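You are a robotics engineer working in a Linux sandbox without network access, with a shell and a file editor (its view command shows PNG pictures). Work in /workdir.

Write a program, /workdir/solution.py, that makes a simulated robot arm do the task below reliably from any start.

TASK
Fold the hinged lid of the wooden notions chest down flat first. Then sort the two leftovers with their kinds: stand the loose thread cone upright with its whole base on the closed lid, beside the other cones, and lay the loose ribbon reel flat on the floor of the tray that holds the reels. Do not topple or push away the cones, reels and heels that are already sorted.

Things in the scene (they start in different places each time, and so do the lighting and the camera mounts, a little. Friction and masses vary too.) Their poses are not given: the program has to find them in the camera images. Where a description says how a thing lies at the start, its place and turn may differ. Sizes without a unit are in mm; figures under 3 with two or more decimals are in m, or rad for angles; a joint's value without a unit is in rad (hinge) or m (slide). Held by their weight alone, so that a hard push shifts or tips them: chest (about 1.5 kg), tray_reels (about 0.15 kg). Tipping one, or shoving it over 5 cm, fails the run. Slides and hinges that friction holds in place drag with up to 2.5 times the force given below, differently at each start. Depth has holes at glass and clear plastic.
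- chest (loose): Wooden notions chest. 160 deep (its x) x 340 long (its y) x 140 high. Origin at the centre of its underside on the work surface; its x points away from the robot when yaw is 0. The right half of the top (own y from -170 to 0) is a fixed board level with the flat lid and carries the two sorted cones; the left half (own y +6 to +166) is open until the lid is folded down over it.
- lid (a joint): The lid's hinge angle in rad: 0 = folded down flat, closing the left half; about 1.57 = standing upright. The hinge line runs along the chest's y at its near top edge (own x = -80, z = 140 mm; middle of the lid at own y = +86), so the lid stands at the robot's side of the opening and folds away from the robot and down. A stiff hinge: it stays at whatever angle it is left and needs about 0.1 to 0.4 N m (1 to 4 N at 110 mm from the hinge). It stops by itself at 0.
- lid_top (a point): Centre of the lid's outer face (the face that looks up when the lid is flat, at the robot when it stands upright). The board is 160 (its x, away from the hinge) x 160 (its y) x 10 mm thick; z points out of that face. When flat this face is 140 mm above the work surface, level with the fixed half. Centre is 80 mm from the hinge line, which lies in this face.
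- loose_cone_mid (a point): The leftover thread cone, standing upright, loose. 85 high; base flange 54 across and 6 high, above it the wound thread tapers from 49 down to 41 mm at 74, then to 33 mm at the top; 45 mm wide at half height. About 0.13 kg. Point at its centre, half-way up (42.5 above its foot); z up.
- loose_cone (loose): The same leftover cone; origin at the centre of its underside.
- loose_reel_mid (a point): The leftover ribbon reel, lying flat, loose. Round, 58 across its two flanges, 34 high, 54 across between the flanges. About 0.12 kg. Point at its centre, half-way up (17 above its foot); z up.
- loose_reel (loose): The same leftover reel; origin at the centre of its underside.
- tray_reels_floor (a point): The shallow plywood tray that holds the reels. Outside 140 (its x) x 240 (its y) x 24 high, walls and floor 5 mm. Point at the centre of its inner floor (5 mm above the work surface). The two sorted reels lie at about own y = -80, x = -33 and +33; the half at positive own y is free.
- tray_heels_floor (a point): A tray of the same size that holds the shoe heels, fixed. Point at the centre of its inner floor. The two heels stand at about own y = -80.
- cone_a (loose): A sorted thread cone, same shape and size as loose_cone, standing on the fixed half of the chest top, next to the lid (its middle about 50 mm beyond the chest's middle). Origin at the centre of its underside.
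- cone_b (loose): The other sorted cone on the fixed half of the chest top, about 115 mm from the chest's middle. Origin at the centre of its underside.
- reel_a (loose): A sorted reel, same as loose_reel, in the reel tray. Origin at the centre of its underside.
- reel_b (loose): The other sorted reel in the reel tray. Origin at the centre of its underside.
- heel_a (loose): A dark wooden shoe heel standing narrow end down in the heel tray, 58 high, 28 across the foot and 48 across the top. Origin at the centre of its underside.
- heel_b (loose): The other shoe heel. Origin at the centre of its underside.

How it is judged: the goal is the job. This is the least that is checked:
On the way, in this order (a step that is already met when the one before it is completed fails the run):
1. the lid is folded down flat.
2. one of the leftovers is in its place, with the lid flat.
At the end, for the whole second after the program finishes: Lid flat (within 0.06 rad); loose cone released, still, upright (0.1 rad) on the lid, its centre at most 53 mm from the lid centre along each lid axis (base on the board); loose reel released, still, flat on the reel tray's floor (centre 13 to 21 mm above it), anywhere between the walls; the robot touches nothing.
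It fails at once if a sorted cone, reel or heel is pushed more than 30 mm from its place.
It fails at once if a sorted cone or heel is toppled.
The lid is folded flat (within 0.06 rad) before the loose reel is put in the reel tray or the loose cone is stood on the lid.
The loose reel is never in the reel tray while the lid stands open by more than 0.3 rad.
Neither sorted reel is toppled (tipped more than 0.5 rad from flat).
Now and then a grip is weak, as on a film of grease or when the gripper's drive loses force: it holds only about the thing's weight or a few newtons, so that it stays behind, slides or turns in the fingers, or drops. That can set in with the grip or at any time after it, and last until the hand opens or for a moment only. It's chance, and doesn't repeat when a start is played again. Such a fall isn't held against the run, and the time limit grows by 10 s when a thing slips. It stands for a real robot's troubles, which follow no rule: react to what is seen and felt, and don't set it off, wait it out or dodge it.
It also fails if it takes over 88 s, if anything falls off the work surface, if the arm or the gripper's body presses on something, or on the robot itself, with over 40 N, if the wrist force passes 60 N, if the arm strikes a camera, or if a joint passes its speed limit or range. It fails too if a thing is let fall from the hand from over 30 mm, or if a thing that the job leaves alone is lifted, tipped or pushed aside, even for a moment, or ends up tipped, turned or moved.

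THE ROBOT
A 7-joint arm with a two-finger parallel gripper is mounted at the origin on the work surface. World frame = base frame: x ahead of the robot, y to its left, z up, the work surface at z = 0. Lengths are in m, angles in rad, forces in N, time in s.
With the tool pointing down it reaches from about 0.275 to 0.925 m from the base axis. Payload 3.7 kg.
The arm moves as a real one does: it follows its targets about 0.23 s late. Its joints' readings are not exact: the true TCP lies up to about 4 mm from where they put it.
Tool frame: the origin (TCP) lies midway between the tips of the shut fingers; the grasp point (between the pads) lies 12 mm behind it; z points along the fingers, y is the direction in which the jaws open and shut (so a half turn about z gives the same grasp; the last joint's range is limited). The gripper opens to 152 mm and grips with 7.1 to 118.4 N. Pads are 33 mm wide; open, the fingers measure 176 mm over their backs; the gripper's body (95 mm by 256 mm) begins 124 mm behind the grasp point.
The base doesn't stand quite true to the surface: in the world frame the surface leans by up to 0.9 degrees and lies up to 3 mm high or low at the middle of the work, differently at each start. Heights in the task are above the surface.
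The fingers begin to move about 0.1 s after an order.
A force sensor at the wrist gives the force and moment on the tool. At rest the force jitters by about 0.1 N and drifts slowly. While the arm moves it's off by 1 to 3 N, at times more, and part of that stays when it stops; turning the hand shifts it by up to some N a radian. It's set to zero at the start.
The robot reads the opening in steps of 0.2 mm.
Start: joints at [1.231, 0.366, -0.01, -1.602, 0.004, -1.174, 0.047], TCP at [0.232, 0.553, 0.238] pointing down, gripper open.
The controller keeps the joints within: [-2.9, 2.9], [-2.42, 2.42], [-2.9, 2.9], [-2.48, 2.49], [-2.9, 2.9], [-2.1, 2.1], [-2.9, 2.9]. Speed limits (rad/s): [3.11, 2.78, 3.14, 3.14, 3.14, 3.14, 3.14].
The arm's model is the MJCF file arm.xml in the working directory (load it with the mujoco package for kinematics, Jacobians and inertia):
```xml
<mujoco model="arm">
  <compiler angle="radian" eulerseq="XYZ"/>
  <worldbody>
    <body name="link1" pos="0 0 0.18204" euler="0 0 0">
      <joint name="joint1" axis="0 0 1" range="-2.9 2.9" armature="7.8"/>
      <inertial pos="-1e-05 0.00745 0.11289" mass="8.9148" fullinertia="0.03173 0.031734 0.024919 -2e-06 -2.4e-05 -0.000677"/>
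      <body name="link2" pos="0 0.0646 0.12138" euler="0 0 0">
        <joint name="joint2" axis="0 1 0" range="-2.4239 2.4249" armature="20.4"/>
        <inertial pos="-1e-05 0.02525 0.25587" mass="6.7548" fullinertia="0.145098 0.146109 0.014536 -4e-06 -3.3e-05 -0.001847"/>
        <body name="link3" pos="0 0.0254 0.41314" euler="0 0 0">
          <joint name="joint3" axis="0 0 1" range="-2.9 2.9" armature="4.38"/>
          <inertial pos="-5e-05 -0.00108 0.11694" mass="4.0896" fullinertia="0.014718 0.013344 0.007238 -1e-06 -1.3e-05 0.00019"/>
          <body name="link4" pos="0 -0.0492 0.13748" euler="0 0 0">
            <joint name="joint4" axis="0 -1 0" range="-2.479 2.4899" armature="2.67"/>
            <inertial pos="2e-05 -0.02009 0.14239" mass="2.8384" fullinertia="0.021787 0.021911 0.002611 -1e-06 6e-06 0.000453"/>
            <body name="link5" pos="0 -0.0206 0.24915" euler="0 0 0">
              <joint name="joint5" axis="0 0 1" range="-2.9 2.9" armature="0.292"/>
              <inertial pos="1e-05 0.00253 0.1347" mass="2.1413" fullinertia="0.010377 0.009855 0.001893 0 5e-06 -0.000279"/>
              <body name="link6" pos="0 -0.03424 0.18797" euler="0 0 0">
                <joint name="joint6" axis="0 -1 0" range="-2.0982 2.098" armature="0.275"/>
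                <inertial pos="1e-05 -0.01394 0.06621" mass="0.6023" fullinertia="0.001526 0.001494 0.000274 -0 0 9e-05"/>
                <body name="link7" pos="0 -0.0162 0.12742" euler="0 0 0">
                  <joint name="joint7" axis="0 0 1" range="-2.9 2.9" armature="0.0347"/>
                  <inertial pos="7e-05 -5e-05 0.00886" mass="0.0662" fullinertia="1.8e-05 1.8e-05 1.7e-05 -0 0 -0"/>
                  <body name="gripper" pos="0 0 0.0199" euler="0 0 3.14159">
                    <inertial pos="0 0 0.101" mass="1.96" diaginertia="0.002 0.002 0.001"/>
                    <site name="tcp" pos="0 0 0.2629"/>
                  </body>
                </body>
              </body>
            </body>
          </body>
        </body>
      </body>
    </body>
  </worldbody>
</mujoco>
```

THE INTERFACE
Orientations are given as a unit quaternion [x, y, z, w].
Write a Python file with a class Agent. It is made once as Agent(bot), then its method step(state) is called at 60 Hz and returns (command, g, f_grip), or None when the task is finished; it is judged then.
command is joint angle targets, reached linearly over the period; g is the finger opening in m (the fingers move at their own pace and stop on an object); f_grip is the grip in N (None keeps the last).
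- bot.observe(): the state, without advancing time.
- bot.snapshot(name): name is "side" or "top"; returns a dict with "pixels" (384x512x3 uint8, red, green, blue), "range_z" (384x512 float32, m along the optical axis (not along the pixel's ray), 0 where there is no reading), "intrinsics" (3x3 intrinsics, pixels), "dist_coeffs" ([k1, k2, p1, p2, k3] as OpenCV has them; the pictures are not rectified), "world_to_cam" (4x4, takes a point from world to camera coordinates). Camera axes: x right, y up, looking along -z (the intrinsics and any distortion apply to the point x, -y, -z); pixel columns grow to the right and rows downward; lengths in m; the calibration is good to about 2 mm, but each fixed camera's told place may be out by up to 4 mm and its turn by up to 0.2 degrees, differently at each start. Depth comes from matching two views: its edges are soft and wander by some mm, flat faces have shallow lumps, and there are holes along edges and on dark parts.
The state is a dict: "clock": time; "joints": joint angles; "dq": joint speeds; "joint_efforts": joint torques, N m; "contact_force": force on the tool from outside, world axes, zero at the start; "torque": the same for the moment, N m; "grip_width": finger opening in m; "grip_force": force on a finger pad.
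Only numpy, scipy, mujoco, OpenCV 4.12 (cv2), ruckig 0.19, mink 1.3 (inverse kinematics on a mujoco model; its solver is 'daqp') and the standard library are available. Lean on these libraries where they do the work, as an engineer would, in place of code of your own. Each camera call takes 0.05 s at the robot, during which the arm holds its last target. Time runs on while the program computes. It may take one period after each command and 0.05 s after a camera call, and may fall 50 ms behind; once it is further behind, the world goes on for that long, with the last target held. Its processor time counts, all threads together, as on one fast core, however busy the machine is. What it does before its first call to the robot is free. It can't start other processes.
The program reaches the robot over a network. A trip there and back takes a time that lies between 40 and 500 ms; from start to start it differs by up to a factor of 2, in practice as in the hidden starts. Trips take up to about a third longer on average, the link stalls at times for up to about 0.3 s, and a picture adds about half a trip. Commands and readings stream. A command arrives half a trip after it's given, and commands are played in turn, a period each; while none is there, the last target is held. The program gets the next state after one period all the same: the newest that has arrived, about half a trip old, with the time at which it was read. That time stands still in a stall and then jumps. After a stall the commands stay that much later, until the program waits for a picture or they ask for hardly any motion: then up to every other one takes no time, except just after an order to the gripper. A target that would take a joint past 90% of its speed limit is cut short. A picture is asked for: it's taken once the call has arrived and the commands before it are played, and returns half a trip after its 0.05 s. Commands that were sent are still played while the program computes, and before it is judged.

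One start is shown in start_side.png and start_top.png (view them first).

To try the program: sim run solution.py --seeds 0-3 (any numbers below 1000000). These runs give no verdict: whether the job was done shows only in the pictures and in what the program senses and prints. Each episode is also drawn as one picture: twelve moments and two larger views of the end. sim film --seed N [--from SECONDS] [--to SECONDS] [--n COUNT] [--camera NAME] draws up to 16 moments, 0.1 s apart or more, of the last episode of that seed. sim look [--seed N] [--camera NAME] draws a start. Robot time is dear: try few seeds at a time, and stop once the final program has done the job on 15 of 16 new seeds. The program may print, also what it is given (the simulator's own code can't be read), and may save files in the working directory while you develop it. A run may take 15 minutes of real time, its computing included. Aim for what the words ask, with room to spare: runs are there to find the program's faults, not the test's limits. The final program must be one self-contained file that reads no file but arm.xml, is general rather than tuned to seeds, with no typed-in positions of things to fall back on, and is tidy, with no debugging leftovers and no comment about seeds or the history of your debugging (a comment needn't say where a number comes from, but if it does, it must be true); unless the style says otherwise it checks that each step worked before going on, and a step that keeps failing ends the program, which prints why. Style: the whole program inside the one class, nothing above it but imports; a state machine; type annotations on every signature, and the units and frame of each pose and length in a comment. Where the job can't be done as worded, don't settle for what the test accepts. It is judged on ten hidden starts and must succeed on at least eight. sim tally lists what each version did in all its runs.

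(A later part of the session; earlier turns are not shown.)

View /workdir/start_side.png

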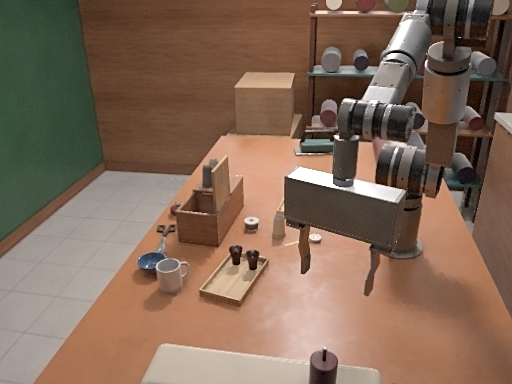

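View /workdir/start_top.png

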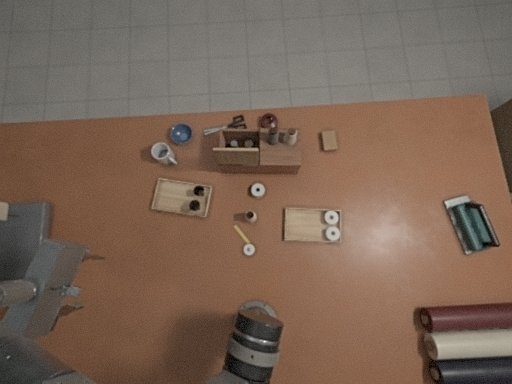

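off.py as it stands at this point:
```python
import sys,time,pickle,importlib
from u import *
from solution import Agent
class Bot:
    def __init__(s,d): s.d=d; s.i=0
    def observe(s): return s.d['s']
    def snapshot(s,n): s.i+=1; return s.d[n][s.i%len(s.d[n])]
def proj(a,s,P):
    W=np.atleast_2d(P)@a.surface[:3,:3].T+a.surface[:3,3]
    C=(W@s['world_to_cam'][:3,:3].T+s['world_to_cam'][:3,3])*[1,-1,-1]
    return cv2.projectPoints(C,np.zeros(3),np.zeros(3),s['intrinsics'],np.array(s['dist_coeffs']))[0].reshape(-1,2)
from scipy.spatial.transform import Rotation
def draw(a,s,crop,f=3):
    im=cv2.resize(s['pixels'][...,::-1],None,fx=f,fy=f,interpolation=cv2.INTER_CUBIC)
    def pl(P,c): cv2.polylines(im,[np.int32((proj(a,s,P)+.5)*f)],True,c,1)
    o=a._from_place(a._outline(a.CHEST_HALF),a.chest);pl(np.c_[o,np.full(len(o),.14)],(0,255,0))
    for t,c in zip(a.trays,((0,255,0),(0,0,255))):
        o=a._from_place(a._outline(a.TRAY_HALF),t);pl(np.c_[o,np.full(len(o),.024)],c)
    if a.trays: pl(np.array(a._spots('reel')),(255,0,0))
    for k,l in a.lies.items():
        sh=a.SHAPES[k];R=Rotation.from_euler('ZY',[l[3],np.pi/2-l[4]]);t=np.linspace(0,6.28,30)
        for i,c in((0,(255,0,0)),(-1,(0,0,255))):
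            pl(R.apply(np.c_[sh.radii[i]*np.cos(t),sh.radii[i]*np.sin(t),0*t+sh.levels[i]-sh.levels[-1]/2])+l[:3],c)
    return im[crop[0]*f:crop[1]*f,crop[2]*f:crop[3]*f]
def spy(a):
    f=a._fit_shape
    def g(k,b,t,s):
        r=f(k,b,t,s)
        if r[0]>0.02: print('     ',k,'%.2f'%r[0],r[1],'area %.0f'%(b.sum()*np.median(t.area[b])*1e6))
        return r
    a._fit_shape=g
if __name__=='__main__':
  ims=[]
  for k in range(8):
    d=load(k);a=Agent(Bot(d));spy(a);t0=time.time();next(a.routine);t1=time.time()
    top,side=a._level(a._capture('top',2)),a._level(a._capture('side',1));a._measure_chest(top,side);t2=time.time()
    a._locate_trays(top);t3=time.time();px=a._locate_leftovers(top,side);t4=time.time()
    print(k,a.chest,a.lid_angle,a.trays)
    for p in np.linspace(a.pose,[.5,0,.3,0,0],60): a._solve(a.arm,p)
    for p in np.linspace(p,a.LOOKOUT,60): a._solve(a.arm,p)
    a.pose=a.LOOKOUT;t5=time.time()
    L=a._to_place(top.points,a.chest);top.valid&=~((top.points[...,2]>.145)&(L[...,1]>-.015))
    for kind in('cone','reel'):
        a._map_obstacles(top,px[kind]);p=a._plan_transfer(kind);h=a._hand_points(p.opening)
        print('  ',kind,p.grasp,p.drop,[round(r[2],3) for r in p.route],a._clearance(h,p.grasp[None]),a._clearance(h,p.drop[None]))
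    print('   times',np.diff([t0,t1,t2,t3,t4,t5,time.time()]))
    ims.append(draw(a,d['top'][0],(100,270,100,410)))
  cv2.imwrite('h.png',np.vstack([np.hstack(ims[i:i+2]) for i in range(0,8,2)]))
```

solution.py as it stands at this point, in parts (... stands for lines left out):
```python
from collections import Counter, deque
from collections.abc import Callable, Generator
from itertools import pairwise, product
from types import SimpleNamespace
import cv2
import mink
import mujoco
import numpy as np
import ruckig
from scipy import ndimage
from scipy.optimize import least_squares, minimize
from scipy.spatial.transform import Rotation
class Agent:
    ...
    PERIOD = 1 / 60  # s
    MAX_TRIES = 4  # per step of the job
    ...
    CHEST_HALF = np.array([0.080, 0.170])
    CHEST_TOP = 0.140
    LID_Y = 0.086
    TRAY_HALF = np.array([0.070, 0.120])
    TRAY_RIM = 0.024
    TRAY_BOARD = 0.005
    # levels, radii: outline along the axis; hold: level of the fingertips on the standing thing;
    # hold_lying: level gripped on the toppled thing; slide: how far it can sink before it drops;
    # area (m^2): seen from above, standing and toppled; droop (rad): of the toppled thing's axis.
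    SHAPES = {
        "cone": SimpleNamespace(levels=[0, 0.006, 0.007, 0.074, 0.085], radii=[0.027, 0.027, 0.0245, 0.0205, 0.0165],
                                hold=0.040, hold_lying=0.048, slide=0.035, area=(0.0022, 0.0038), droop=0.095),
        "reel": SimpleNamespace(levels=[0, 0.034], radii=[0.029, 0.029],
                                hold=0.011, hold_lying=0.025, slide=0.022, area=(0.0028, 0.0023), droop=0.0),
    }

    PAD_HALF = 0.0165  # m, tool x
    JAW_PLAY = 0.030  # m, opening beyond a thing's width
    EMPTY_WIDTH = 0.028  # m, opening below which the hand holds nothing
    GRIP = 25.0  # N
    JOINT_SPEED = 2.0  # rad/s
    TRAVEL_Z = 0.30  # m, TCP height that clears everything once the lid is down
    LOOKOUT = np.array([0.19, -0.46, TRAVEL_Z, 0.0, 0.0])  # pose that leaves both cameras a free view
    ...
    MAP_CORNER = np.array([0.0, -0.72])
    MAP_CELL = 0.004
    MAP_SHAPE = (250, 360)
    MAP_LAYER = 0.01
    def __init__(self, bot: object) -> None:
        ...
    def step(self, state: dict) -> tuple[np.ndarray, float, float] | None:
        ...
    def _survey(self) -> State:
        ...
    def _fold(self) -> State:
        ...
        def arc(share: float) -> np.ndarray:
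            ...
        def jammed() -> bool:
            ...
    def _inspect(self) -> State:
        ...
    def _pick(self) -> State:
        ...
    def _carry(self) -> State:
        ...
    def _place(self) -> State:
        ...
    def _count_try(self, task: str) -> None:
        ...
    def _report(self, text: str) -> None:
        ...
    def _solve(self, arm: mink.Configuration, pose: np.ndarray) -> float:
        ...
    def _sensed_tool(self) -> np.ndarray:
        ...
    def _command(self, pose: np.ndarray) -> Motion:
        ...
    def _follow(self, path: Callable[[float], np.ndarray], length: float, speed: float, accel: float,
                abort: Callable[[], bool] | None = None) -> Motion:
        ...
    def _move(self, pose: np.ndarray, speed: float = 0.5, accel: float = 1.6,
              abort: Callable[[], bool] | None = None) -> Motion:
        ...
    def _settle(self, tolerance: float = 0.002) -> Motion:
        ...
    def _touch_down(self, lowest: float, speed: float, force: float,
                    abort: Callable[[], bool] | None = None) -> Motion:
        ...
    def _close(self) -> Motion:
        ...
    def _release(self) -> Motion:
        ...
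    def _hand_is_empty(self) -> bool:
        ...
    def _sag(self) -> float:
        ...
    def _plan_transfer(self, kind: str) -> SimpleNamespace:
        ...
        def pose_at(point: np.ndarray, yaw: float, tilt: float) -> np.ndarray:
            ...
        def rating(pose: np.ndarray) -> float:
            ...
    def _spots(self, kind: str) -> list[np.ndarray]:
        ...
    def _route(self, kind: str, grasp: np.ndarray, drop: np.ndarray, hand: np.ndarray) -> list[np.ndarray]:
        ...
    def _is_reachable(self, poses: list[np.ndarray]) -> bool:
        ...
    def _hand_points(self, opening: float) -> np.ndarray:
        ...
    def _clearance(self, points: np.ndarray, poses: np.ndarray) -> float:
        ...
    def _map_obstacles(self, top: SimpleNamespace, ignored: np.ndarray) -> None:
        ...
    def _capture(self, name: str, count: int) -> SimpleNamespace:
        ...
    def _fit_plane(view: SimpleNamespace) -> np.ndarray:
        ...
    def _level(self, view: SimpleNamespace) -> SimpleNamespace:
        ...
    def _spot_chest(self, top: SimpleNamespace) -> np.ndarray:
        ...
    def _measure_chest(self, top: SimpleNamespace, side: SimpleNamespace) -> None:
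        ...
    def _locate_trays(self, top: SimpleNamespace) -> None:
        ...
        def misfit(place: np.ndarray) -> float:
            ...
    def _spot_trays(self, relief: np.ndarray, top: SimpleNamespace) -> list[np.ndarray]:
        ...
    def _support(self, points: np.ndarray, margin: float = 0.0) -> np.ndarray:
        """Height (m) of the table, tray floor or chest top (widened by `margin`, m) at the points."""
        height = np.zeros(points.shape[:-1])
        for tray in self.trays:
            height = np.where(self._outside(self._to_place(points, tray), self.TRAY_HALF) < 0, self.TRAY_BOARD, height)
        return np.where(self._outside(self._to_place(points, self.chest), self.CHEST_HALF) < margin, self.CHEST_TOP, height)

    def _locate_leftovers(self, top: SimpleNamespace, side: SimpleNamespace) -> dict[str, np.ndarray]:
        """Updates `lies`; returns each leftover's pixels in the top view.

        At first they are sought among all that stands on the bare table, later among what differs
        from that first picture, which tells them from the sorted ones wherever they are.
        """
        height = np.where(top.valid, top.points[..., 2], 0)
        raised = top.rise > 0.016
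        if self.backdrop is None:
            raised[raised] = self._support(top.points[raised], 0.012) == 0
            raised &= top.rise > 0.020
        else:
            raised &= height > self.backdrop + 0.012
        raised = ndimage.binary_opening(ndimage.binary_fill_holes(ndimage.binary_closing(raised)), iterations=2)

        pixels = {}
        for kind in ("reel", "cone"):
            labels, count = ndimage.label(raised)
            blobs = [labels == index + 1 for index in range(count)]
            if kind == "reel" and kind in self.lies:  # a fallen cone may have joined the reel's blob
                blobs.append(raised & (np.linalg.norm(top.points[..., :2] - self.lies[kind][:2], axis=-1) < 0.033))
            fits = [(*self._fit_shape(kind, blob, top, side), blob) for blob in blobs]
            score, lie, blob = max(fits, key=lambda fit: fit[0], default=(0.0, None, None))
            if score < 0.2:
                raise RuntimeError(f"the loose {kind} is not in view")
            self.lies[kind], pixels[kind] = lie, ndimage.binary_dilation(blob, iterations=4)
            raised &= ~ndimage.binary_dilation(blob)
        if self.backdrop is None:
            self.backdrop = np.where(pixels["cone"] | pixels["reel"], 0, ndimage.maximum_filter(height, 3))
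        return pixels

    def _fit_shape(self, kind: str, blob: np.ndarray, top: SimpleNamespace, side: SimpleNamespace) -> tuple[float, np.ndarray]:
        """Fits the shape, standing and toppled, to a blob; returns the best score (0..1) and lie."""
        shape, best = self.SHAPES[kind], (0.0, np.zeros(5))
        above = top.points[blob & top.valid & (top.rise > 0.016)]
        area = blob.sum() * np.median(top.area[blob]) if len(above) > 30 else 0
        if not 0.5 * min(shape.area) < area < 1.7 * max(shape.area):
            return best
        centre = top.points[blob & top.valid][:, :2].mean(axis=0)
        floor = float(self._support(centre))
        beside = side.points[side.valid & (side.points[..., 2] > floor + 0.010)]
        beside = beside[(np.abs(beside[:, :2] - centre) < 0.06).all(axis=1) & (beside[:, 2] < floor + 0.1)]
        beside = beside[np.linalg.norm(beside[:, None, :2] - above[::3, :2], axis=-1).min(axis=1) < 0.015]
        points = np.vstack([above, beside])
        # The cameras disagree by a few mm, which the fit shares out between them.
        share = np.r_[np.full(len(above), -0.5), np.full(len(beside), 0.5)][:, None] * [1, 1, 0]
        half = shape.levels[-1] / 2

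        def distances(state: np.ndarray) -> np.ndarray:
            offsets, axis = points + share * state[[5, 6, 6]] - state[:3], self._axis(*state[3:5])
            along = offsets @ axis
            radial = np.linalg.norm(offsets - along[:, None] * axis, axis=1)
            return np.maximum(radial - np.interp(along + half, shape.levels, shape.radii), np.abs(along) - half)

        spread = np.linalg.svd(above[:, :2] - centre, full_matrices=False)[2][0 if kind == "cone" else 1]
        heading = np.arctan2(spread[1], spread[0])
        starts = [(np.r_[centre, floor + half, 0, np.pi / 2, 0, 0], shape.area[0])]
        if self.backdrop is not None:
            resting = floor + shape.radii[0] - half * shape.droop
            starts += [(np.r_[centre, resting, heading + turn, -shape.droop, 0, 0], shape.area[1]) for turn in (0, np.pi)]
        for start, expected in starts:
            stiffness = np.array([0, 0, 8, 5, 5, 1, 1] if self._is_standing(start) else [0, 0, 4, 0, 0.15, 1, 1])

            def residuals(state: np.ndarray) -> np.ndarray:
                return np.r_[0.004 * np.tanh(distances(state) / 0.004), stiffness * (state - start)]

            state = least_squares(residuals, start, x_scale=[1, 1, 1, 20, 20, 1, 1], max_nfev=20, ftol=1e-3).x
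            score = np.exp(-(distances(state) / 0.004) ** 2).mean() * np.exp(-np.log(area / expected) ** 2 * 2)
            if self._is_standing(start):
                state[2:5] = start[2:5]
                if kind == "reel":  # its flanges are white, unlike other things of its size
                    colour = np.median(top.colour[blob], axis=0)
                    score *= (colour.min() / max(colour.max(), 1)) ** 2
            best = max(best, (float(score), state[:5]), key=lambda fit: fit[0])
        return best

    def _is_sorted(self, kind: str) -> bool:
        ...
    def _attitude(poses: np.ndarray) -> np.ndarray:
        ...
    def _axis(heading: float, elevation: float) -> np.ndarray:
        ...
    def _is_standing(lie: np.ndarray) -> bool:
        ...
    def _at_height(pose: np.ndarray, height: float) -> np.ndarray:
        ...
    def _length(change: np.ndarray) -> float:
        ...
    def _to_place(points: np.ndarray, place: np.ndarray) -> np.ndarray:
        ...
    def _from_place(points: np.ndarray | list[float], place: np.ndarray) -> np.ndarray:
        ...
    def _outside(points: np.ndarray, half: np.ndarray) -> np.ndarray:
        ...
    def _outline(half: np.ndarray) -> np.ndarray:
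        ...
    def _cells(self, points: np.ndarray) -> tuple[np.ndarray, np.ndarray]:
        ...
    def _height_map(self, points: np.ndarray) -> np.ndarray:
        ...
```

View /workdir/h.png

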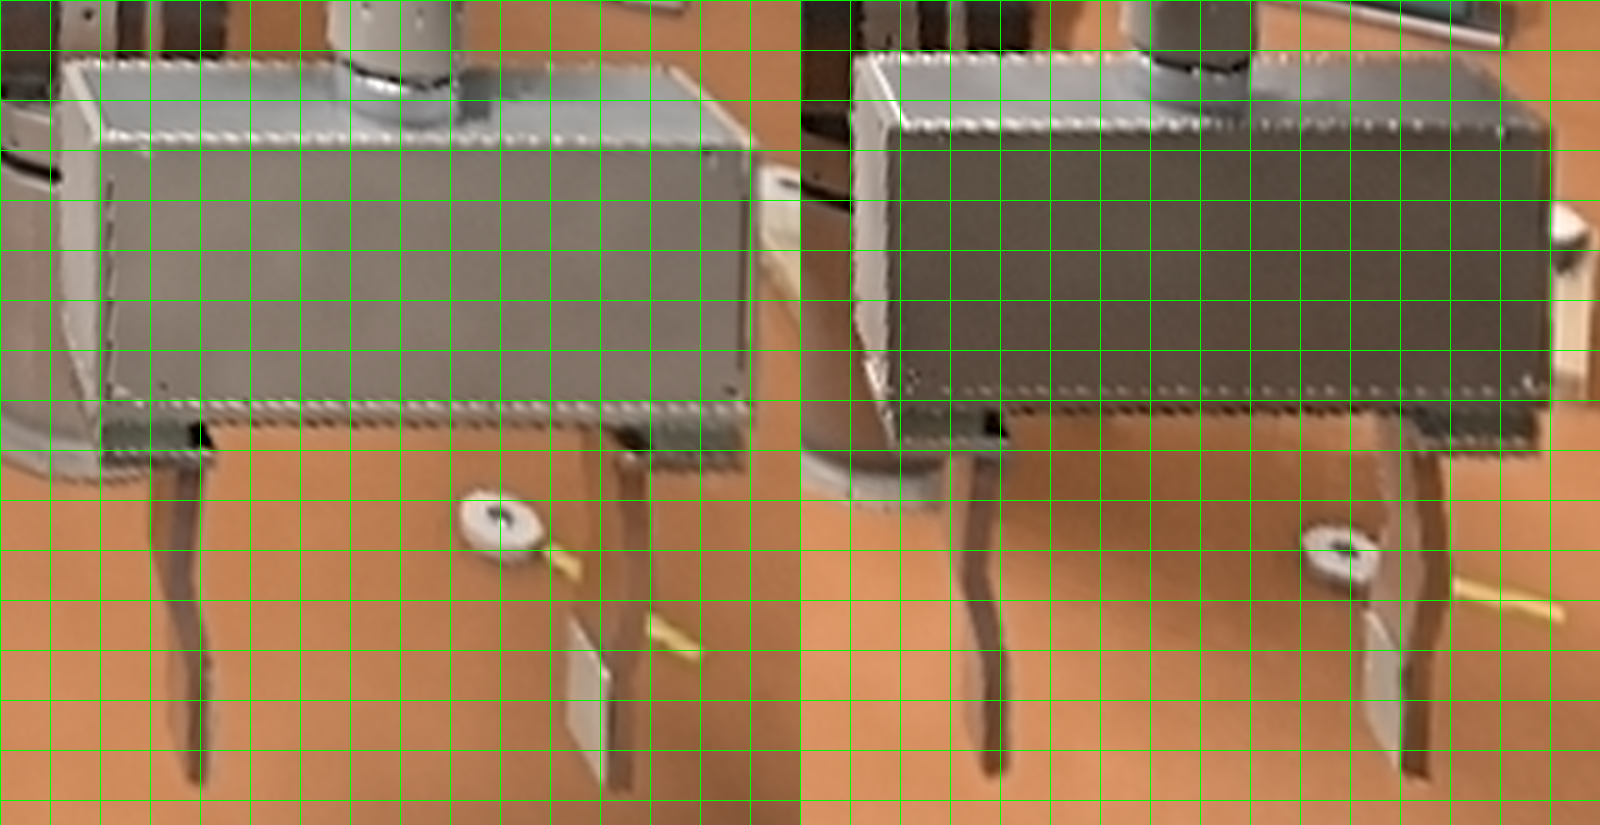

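```bash
cd /workdir; cat > t.py <<'E'
from off import *
for k,xy in((2,(.516,.024)),(6,(.452,.056)),(3,(.571,.114))):
    d=load(k);a=Agent(Bot(d));next(a.routine)
    top=a._level(a._capture('top',2));a._locate_trays(top)
    u,v=proj(a,d['top'][0],[*xy,.04])[0].astype(int)
    print(np.where(top.valid,top.rise*1e3,-99).astype(int)[v-9:v+10,u-9:u+10])
E
python t.py
```

```text
[[-138 -138 -137 -141 -138 -139 -140 -139 -145    0    0   -1    0    3    1   -1    1    1   -4]
 [-143 -140 -141 -140 -144    0    1    0   -2    1    1   -1   -1    0    0   -6    0    0   -2]
 [   2   -2    0    1    1    0    2    0    5    1    0   -1   -4   -1   -4   -1    2    0   -2]
 [   0   -3   -1    1   -1    3    5    8    5    3    3    5    0   -1    0    0   -2    0    0]
 [   0    2    2    3    3    7   13   28   23   21   19   21   10    0   -2   -1    0   -1    0]
 [   0    0   -1    1    6   19   36   38   36   34   38   39  -99    5    2    0    1    1   -1]
 [   1    0   -2    0   10   28   41   38   30   27   34   37   35  -99    0   -1   -1   -3   -3]
 [   1   -6   -1    0   16   41   38   21   14   11   16   25   37  -99    3    1    0   -1    0]
 [   1    4    1    0   19  -99   28   12    6    4    0   10   27   29  -99    5    0   -2    3]
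 [   0    0    2    2   19  -99   17    2   -1   -3    2    3   21   36  -99   12    3    3    0]
 [   0   -3    0    1   21  -99   17   -2   -3   -1    1    7   25   44   33   21    4    3    0]
 [   3    0    0    1   19   43   29   12    3   -2   -2    6   27   59   56   34   12    0    3]
 [  -4    0    0    0    8   43   55   48   25   12   12   21   37   60   60   43   12    5   -2]
 [  -1    0    0    2    7   33   54   63   66   59   52   50   60   62   55   38   15    3    2]
 [  -2   -1   -1    2    6   18   40   51   53   62   62   63   57   55   45   30   12    6   -2]
 [   0   -2   -1    0    2   13   22   31   36   38   40   44   45   39   29   20   10    0   -1]
 [   0    0    2    0    0    5    4   15   17   18   19   21   18   18   15    8    2   -1   -1]
 [   0   -2    0    0    1    3    3    3    4    7    8    8    7    9    4    6    2    1   -3]
 [   1    0   -2   -2    2    0    0    0    0    2   -3    5    3    3    2    2    0    1    4]]
[[  0  -4  -1  -1  -5  -4  -1  -3  -1   2   0   2  -3   0  -1  -1  -3  -1  -6]
 [ -2  -2  -4  -1  -3  -3  -3  -3  -1  -1   1   4   0   1  -2  -1  -3  -4  -2]
 [ -2  -3  -3  -2  -4  -4  -3  -1   0  -1  -1   0   0   4   0   3  -2   0  -5]
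 [ -1   1  -3  -1  -2   5  11  11  12  13   9   5   0  -1  -3   0   0  -2  -1]
 [  0  -1  -2  -1   7  23 -99  27  23  24 -99  15   5   1   0   0  -4  -3  -2]
 [ -3  -4  -3   7  23  28  28  15  10  13  24  24  20  10   0  -1  -2   0  -2]
 [ -4  -3  -3   9 -99  20  12   6   1   1   8  28  36  27   6   0   0   0   0]
 [  1  -2  -3  12  19  10  -2   3  -1   0   2  18  56  45  15   4   0   0   0]
 [ -3  -2   0   2  11   3  -1  -1   0   0   2  20  62  57  28   7   0   1   0]
 [  3  -1  -1   5  18   8   1   1   2   3  10  21  65  59  32  12   2   0   0]
 [ -1   1   0  15  36  32  11   6   9   7  18 -99  66  58  34  14   2   0   1]
 [  0   0   2   9  37  50  40  36  29  28 -99  66  66  51  32  10   3   0  -1]
 [  0  -1   1   3  22  44  56  59  59  60  65  68  61  45  25   9   2   0   0]
 [  0   1   4   1   7  28  48  58  66  63  61  60  47  37  23  12   4   3   0]
 [  1   3   4   4   3  12  27  43  51  53  49  46  36  26  14   6   4   0  -2]
 [  1   1   0   2   2   8  11  27  34  35  32  31  24  13   7   3   3   0  -2]
 [  0  -2   2   1   4   0   4  13  16  19  16  15   8   6   4   3   3  -1   1]
 [  0   2  -1   1   0   3   1   3   4   7   7   3   4   3   3   5   0   0   0]
 [  0   3   0  -1  -1   0  -3   0   1   0   0   0   1   1   2   1   1  -4  -2]]
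[[ -2  -4  -3  -1   0   4   0   3   6   7   3   2   6   3   0   3   0   0   0]
 [  0  -1   0   0   2  -1   1   1   2   2   2   4   1  -2   1   1   0   1   1]
 [  1   0   0   0   0   0   3   0   3   1   3   0   0   1   0   2   2   1   0]
 [ -1   0  -2   1   0   1   4   8  12  15   6   5   0   1   2  -1  -2   0   0]
 [  1  -2   0   0   0   4  13 -99  36  41  16  15   5   1   0   0   0   1   0]
 [ -2   1   0   2   3 -99  30  40  50  47  39  37  22   7   1  -1  -1   0   1]
 [  1   1   2   4 -99  31  49  49  38  29  27  34  40  17   4   2   0  -2  -1]
 [  1   6  -1   6  14  39  45  30  17  12   6  18  44  36  12   3   0   0  -2]
 [  1   0   0   7  15  34  30  17   8   3   1  14  47  49  23   5   0   0  -2]
 [  2   0   3   5  18  33  21   6   0   2   8  27  54  60  31  10   1   2  -3]
 [  0   2   1  13 -99  33  16   3   3   8  29  49  63  62  39  11   0   0  -2]
 [  0   0   5  15  35  48  28  12  21  34  57  65  71  61  43  22   3   0  -2]
 [  1   0   3  12  29  55  57  60  64  62  69  73  64  53  38  19   0  -2  -5]
 [  1   3   0  10  19  55  67  68  70  67  63  62  56  45  29  14   3  -2   0]
 [  2   0   0   6  21  43  51  56  55  57  56  49  43  33  25   7   0  -2  -2]
 [  0   0  -1   1  10  25  34  37  41  42  37  35  30  27  15   5  -1  -3  -4]
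 [ -1   0   0   0   4  11  16  23  23  25  24  21  17  12   5   1  -5  -5  -4]
 [  0  -3   0   0   0   3   5   7  12  11  13  12   4   4  -2  -5  -1  -4  -8]
 [  0  -1   0  -2   2   0   5   3   2   4   5   4   3   0  -3  -6  -4  -3  -1]]
```

```bash
cd /workdir; python - <<'E'
s=open('solution.py').read()
def rep(a,b):
    global s
    assert s.count(a)==1,a
    s=s.replace(a,b)
rep("""        raised = ndimage.binary_opening(ndimage.binary_fill_holes(ndimage.binary_closing(raised)), iterations=2)
""","""        # A standing cone is hollow and shows as a broken ring; edges of other things leave slivers.
        brush = cv2.getStructuringElement(cv2.MORPH_ELLIPSE, (5, 5))
        raised |= ndimage.binary_dilation(raised) & ~top.valid
        raised = ndimage.binary_opening(ndimage.binary_fill_holes(ndimage.binary_closing(raised, brush)), brush)
""")
rep("""            raised[raised] = self._support(top.points[raised], 0.012) == 0
            raised &= top.rise > 0.020
""","""            raised[raised] = self._support(top.points[raised], 0.012) == 0
""")
rep("""height = np.where(self._outside(self._to_place(points, tray), self.TRAY_HALF) < 0, self.TRAY_BOARD, height)""","""height = np.where(self._outside(self._to_place(points, tray), self.TRAY_HALF) < margin / 2, self.TRAY_BOARD, height)""")
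rep("""area=(0.0022, 0.0038), droop=0.095)""","""area=(0.0025, 0.0040), tall=(0.068, 0.050), droop=0.095)""")
rep("""area=(0.0028, 0.0023), droop=0.0)""","""area=(0.0027, 0.0023), tall=(0.036, 0.054), droop=0.0)""")
rep("""0, np.pi / 2, 0, 0], shape.area[0])]""","""0, np.pi / 2, 0, 0], 0)]""")
rep("""-shape.droop, 0, 0], shape.area[1]) for""","""-shape.droop, 0, 0], 1) for""")
rep("for start, expected in starts:","tall = np.percentile(above[:, 2], 95) - floor\n        for start, toppled in starts:")
rep("""            score = np.exp(-(distances(state) / 0.004) ** 2).mean() * np.exp(-np.log(area / expected) ** 2 * 2)
""","""            score = np.exp(-(distances(state) / 0.004) ** 2).mean()
            score *= np.exp(-2 * np.log(area / shape.area[toppled]) ** 2 - ((tall - shape.tall[toppled]) / 0.03) ** 2)
""")
rep("[0, 0, 8, 5, 5, 1, 1] if self._is_standing(start) else [0, 0, 4, 0, 0.15, 1, 1]","[0, 0, 4, 0, 0.15, 1, 1] if toppled else [0, 0, 8, 5, 5, 1, 1]")
rep("if self._is_standing(start):","if not toppled:")
rep("np.median(top.area[blob]) if","np.median(top.area[blob & top.valid]) if")
open('solution.py','w').write(s)
E
sed -i 's/\[round(r\[2\],3) for r in p.route\]/np.array(p.route)[:,2]/' off.py; OMP_NUM_THREADS=1 python off.py
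```

View /workdir/h.png

```text
      reel 0.62 [0.493  0.0475 0.017  0.     1.5708] area 2488
      reel 0.04 [ 0.5213 -0.1886  0.017   0.      1.5708] area 2110
      cone 0.49 [ 0.5239 -0.1835  0.0425  0.      1.5708] area 2110
0 [ 0.6656  0.0822 -0.1245] 1.406742314344977 [array([ 0.4971, -0.4592,  0.0716]), array([ 0.5399,  0.4746, -0.4095])]
   cone [ 0.5239 -0.1835  0.04    0.      0.    ] [0.675  0.1576 0.18   0.     0.    ] [0.13 0.13 0.23 0.23] 0.046362802386283875 0.052000001072883606
   reel [0.493  0.0475 0.011  0.     0.    ] [ 0.4946 -0.4243  0.016   0.      0.    ] [0.133 0.133] 0.02800000086426735 0.024000000208616257
   times [0.1911 0.0846 0.3321 0.1113 0.0836 0.3583]
      reel 0.03 [0.5437 0.2172 0.017  0.     1.5708] area 2898
      reel 0.57 [ 0.4622 -0.0188  0.017   0.      1.5708] area 2466
      cone 0.04 [ 0.829  -0.1356  0.0425  0.      1.5708] area 4800
      cone 0.57 [0.5401 0.2171 0.0425 0.     1.5708] area 2898
1 [ 0.6244 -0.015   0.0271] 1.5575797183510218 [array([0.3971, 0.3659, 0.2366]), array([ 0.4363, -0.3454,  0.0026])]
   cone [ 0.5401  0.2171  0.04   -0.8727  0.    ] [ 0.6223  0.061   0.18   -0.7854  0.    ] [0.23 0.23 0.23 0.23] 0.03437519818544388 0.052000001072883606
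   reel [ 0.4622 -0.0188  0.011   0.      0.    ] [0.3889 0.4    0.016  0.2618 0.    ] [0.083 0.083] 0.03200000151991844 0.024000000208616257
   times [0.2058 0.081  0.325  0.171  0.082  0.3702]
      reel 0.05 [0.5193 0.0144 0.017  0.     1.5708] area 2276
      reel 0.54 [ 0.4723 -0.1632  0.017   0.      1.5708] area 2450
      cone 0.57 [0.5133 0.0168 0.0425 0.     1.5708] area 2276
2 [0.6628 0.0008 0.1342] 1.4655443023273318 [array([ 0.5383,  0.4429, -0.0233]), array([ 0.5346, -0.3696,  0.1946])]
   cone [0.5133 0.0168 0.04   0.     0.    ] [0.6526 0.0761 0.18   0.     0.    ] [0.08 0.08 0.23 0.23] 0.04400000348687172 0.04400000348687172
   reel [ 0.4723 -0.1632  0.011   0.      0.    ] [0.5392 0.4779 0.016  0.     0.    ] [0.123 0.123] 0.036787599325180054 0.024000000208616257
   times [0.1783 0.0867 0.3608 0.1822 0.0871 0.376 ]
      reel 0.04 [0.5735 0.1095 0.017  0.     1.5708] area 2290
      reel 0.60 [ 0.5423 -0.1836  0.017   0.      1.5708] area 2577
      cone 0.02 [ 0.8887 -0.1393  0.0425  0.      1.5708] area 5101
      cone 0.60 [0.5688 0.1131 0.0425 0.     1.5708] area 2290
3 [ 0.7078 -0.0035 -0.1514] 1.6031280240049146 [array([ 0.541 , -0.3674, -0.1654]), array([0.5334, 0.3472, 0.1984])]
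   cone [0.5688 0.1131 0.04   0.     0.    ] [0.7193 0.0716 0.18   0.     0.    ] [0.08 0.08 0.23 0.23] 0.052000001072883606 0.052000001072883606
   reel [ 0.5423 -0.1836  0.011   0.8727  0.    ] [ 0.5467 -0.3329  0.016   0.2618  0.    ] [0.063 0.063] 0.014387601055204868 0.024787601083517075
   times [0.1723 0.0783 0.3135 0.1402 0.0837 0.3436]
      reel 0.05 [ 0.5656 -0.0209  0.017   0.      1.5708] area 2614
      reel 0.59 [0.4822 0.0419 0.017  0.     1.5708] area 2428
      cone 0.06 [ 0.8753 -0.0761  0.0425  0.      1.5708] area 4980
      cone 0.60 [ 0.5618 -0.0171  0.0425  0.      1.5708] area 2614
4 [ 0.7014 -0.1262 -0.1359] 1.489561945462866 [array([ 0.4812, -0.4105, -0.2267]), array([0.5904, 0.3905, 0.2846])]
   cone [ 0.5618 -0.0171  0.04    0.      0.    ] [ 0.7117 -0.0509  0.18    0.      0.    ] [0.08 0.08 0.23 0.23] 0.041575197130441666 0.052787601947784424
   reel [ 0.4822  0.0419  0.011  -0.1745  0.    ] [ 0.489  -0.3764  0.016  -0.2618  0.    ] [0.063 0.063] 0.040787599980831146 0.026362799108028412
   times [0.1627 0.0701 0.3243 0.1392 0.0808 0.3473]
      reel 0.04 [ 0.5346 -0.0464  0.017   0.      1.5708] area 2293
      reel 0.59 [0.512  0.2109 0.017  0.     1.5708] area 2820
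      cone 0.06 [ 0.8485 -0.1043  0.0425  0.      1.5708] area 5147
      cone 0.58 [ 0.5303 -0.0465  0.0425  0.      1.5708] area 2293
5 [ 0.6864  0.0673 -0.0427] 1.6226956294279222 [array([ 0.403 , -0.3415,  0.1464]), array([0.439 , 0.4154, 0.0533])]
   cone [ 0.5303 -0.0465  0.04    0.      0.    ] [0.6897 0.1433 0.18   0.     0.    ] [0.13 0.13 0.23 0.23] 0.052000001072883606 0.06078759953379631
   reel [0.512  0.2109 0.011  0.     0.    ] [ 0.3979 -0.3069  0.016   0.      0.    ] [0.063 0.063] 0.03200000151991844 0.024000000208616257
   times [0.1818 0.0812 0.3202 0.1323 0.0833 0.3515]
      reel 0.60 [ 0.4706 -0.043   0.017   0.      1.5708] area 2661
      reel 0.04 [0.4589 0.0535 0.017  0.     1.5708] area 2148
      cone 0.03 [ 0.8344 -0.0726  0.0425  0.      1.5708] area 4899
      cone 0.60 [0.4571 0.0592 0.0425 0.     1.5708] area 2148
6 [ 0.6341 -0.0669 -0.0727] 1.4808610906524242 [array([ 0.4295, -0.259 ,  0.162 ]), array([0.4885, 0.2817, 0.0589])]
   cone [0.4571 0.0592 0.04   0.     0.    ] [0.6396 0.0089 0.18   0.     0.    ] [0.08 0.08 0.23 0.23] 0.036787599325180054 0.051150400191545486
   reel [ 0.4706 -0.043   0.011   0.      0.    ] [ 0.4239 -0.2245  0.016   0.      0.    ] [0.063 0.063] 0.01600000075995922 0.024000000208616257
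   times [0.1772 0.0661 0.3492 0.2429 0.134  0.4362]
      reel 0.07 [0.4406 0.0363 0.017  0.     1.5708] area 2305
      reel 0.68 [ 0.4407 -0.1572  0.017   0.      1.5708] area 2617
      cone 0.02 [ 0.8501 -0.0725  0.0425  0.      1.5708] area 4762
      cone 0.52 [0.4384 0.0378 0.0425 0.     1.5708] area 2305
7 [ 0.6696  0.0501 -0.089 ] 1.6073110519508198 [array([0.5066, 0.4402, 0.0297]), array([ 0.5092, -0.4593, -0.2066])]
   cone [0.4384 0.0378 0.04   0.     0.    ] [0.6764 0.1258 0.18   0.     0.    ] [0.08 0.08 0.23 0.23] 0.1255751997232437 0.05515040084719658
   reel [ 0.4407 -0.1572  0.011  -0.1745  0.    ] [ 0.5056  0.4752  0.016  -0.2618  0.    ] [0.123 0.123] 0.07115039229393005 0.024000000208616257
   times [0.1861 0.0952 0.4258 0.1392 0.0845 0.3892]
```

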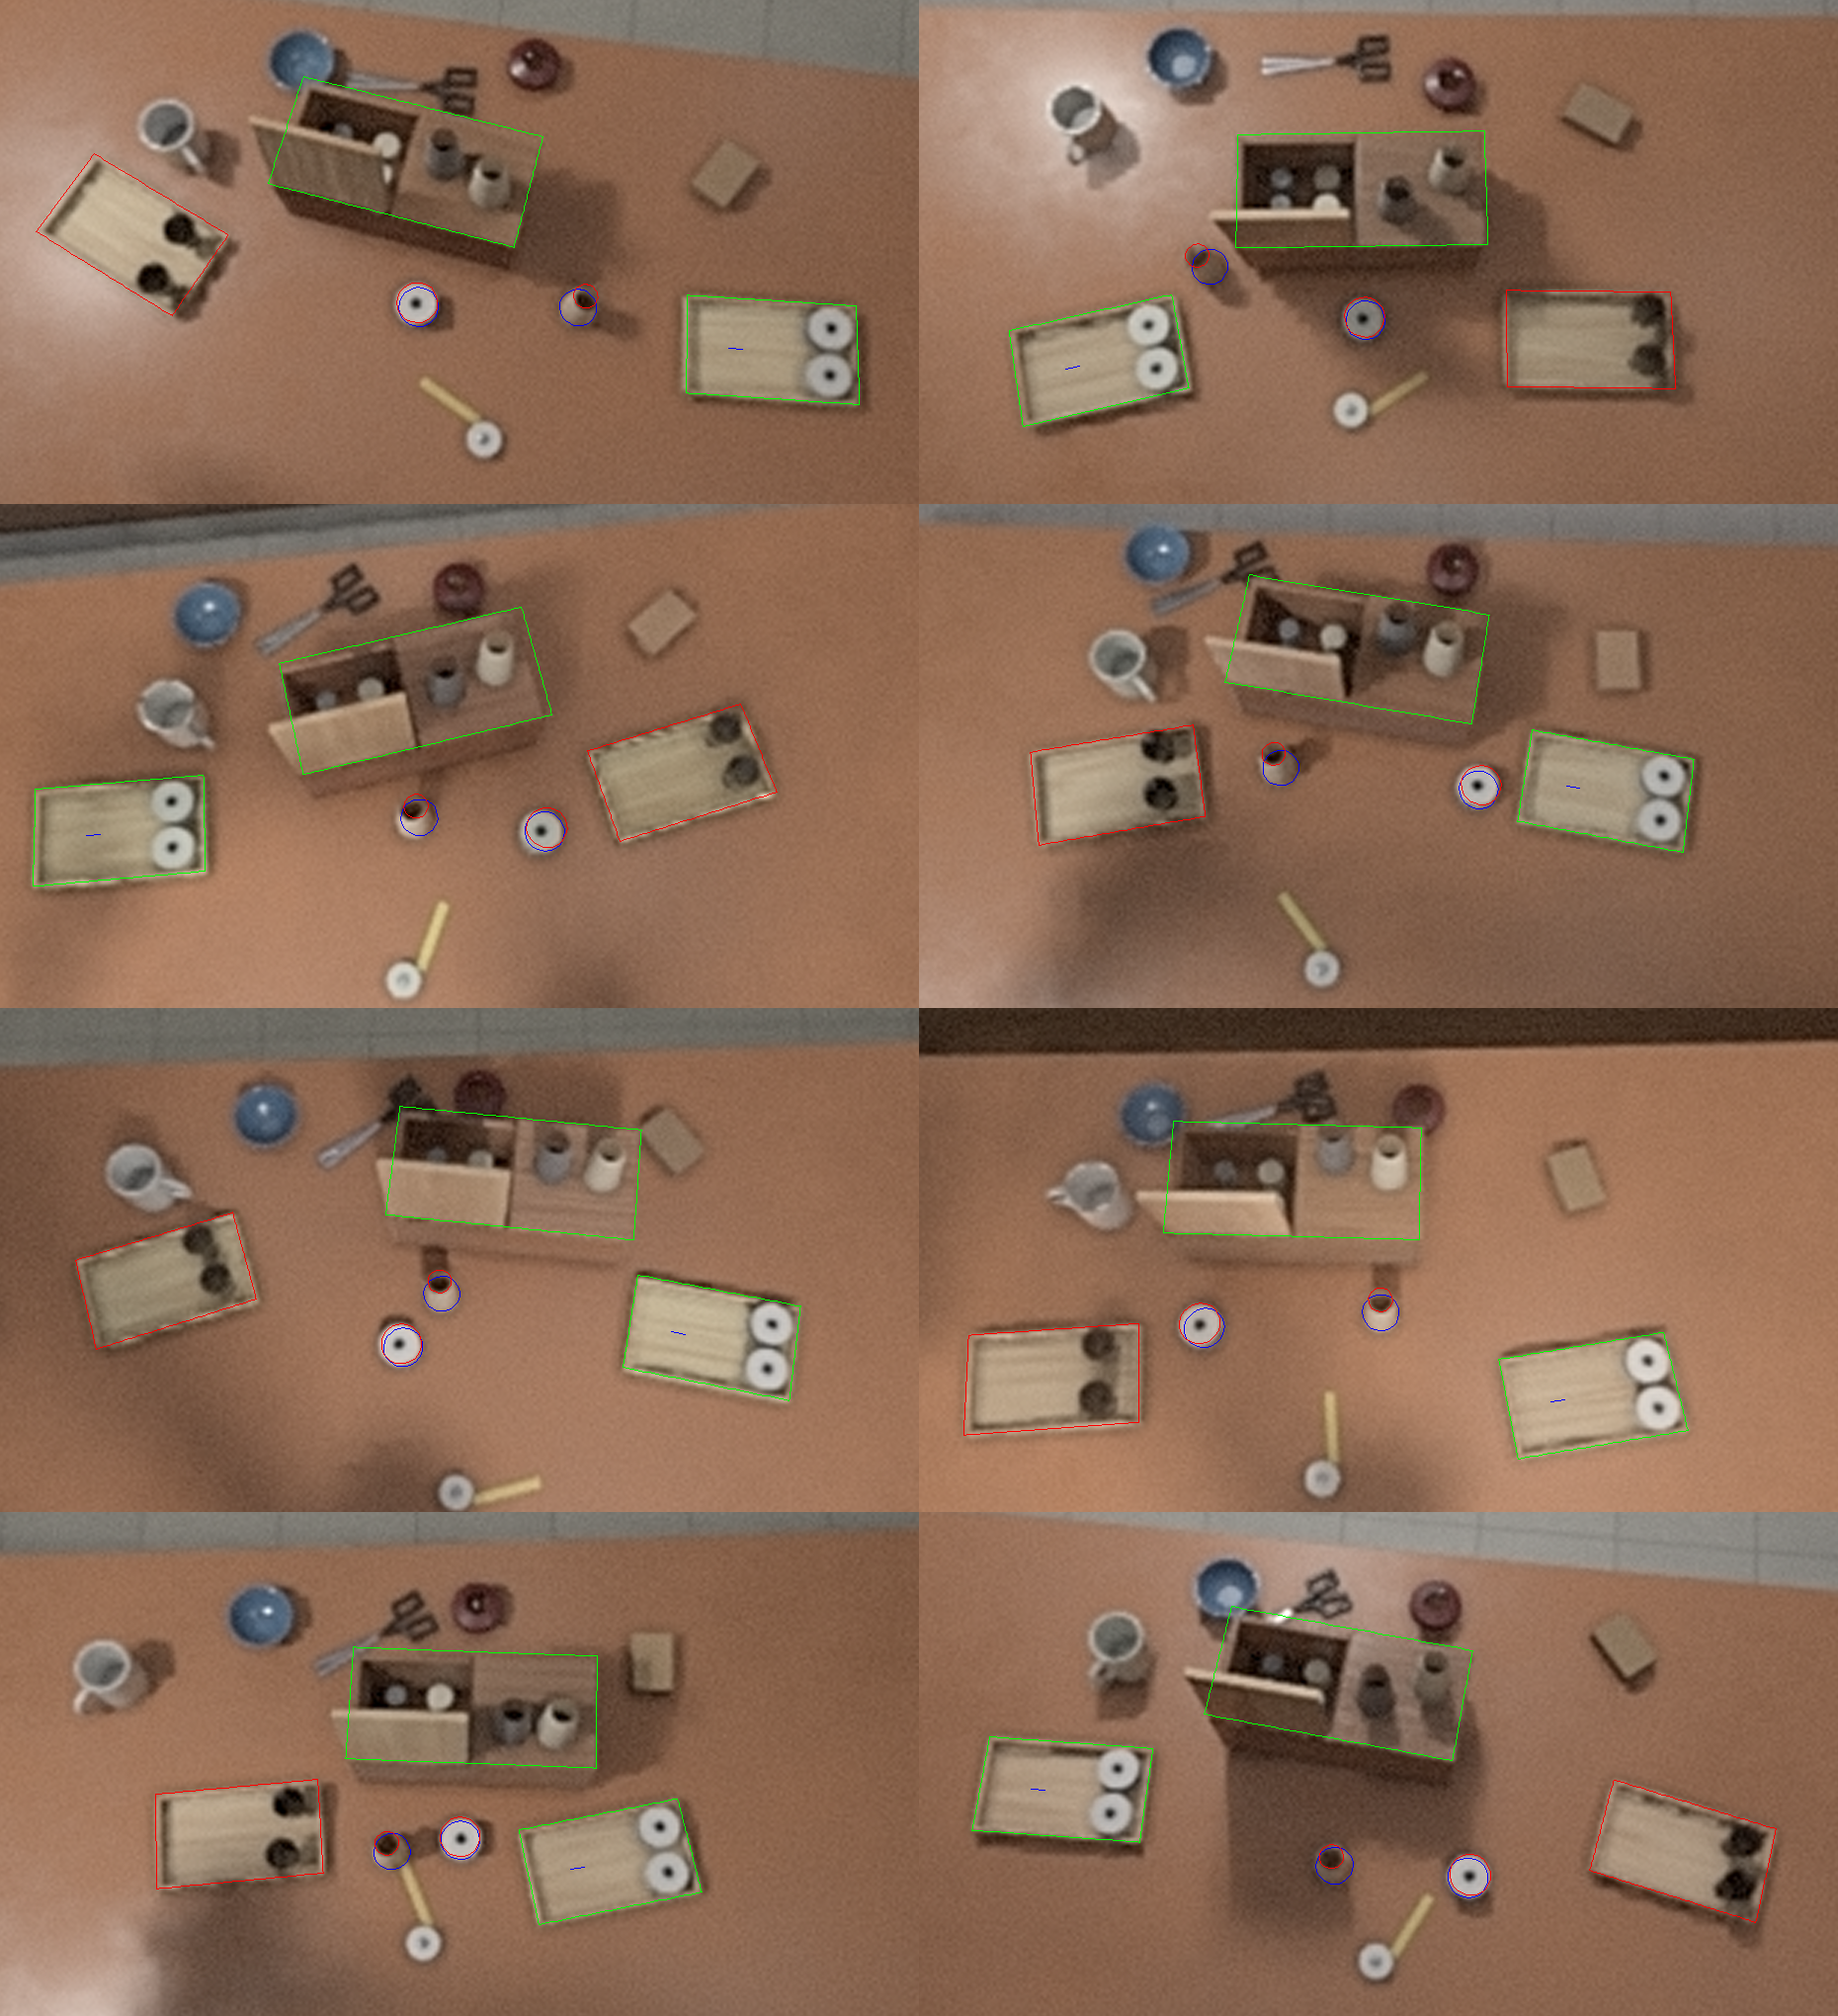

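```bash
cd /workdir; python - <<'E'
s=open('solution.py').read()
def rep(a,b):
    global s
    assert s.count(a)==1,a
    s=s.replace(a,b)
rep("""            return np.maximum(radial - np.interp(along + half, shape.levels, shape.radii), np.abs(along) - half)""",
"""            radius = np.interp(along + half, shape.levels, shape.radii) - 0.003  # soft edges make things look slimmer
            return np.maximum(radial - radius, np.abs(along) - half)""")
open('solution.py','w').write(s)
E
cat > t.py <<'E'
from off import *
for k in range(8):
    d=load(k);a=Agent(Bot(d));next(a.routine)
    top,side=a._level(a._capture('top',2)),a._level(a._capture('side',1));a._locate_trays(top);a._locate_leftovers(top,side)
    s=d['top'][0];g=cv2.GaussianBlur(np.mean([x['pixels'][...,1] for x in d['top']],0),(0,0),1)
    out=[]
    for kind,z in(('cone',.085),('reel',.034)):
        l=a.lies[kind];x,y=np.meshgrid(np.arange(-.012,.0121,.0005),np.arange(-.012,.0121,.0005))
        uv=proj(a,s,np.c_[l[0]+x.ravel(),l[1]+y.ravel(),np.full(x.size,z)]).astype('f4')
        i=cv2.remap(g.astype('f4'),uv[:,:1].copy(),uv[:,1:].copy(),cv2.INTER_CUBIC).argmin();out+=[-x.ravel()[i]*1e3,-y.ravel()[i]*1e3]
    print(np.array(out))
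E
python t.py; cat solution.py devtail.py > dev.py; sim run dev.py --seeds 0-3
```

```text
[ 6.  -0.5  1.5 -0.5]
[ 7.5  2.5  1.5 -0. ]
[ 6.5 -4.5  1.5 -8.5]
[ 2.5  2.5  0.5 -2. ]
[ 2.5 -0.  -0.  -0.5]
[5.  3.  1.5 1.5]
[ 4.   2.5  1.5 -0. ]
[ 7.   2.5  4.  -0. ]
seed 0: stopped at 0.44 s: the program stopped with an error, or used up its computing time (0.44 s)
  peaks (forces smoothed over 0.04 s; joint_speed as a share of its limit): {'wrist_N': 0.02, 'joint_speed': 0.0}
  printed:
    Traceback (most recent call last):
      File "/workdir/dev.py", line 775, in step
        self.log.append((s,np.array(getattr(self,'pose',np.zeros(5))),self._tool()[:3,3],getattr(self.routine,'__name__','')+self.mark,self.opening,self.arm.q))
                                                                      ^^^^^^^^^^
    AttributeError: 'Agent' object has no attribute '_tool'
seed 1: stopped at 0.44 s: the program stopped with an error, or used up its computing time (0.44 s)
  peaks (forces smoothed over 0.04 s; joint_speed as a share of its limit): {'wrist_N': 0.03, 'joint_speed': 0.0}
  printed:
    Traceback (most recent call last):
      File "/workdir/dev.py", line 775, in step
        self.log.append((s,np.array(getattr(self,'pose',np.zeros(5))),self._tool()[:3,3],getattr(self.routine,'__name__','')+self.mark,self.opening,self.arm.q))
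                                                                      ^^^^^^^^^^
    AttributeError: 'Agent' object has no attribute '_tool'
seed 2: stopped at 0.43 s: the program stopped with an error, or used up its computing time (0.43 s)
  peaks (forces smoothed over 0.04 s; joint_speed as a share of its limit): {'wrist_N': 0.03, 'joint_speed': 0.0}
  printed:
    Traceback (most recent call last):
      File "/workdir/dev.py", line 775, in step
        self.log.append((s,np.array(getattr(self,'pose',np.zeros(5))),self._tool()[:3,3],getattr(self.routine,'__name__','')+self.mark,self.opening,self.arm.q))
                                                                      ^^^^^^^^^^
    AttributeError: 'Agent' object has no attribute '_tool'
seed 3: stopped at 0.41 s: the program stopped with an error, or used up its computing time (0.41 s)
  peaks (forces smoothed over 0.04 s; joint_speed as a share of its limit): {'wrist_N': 0.04, 'joint_speed': 0.0}
  printed:
    Traceback (most recent call last):
      File "/workdir/dev.py", line 775, in step
        self.log.append((s,np.array(getattr(self,'pose',np.zeros(5))),self._tool()[:3,3],getattr(self.routine,'__name__','')+self.mark,self.opening,self.arm.q))
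                                                                      ^^^^^^^^^^
    AttributeError: 'Agent' object has no attribute '_tool'
4 run
```

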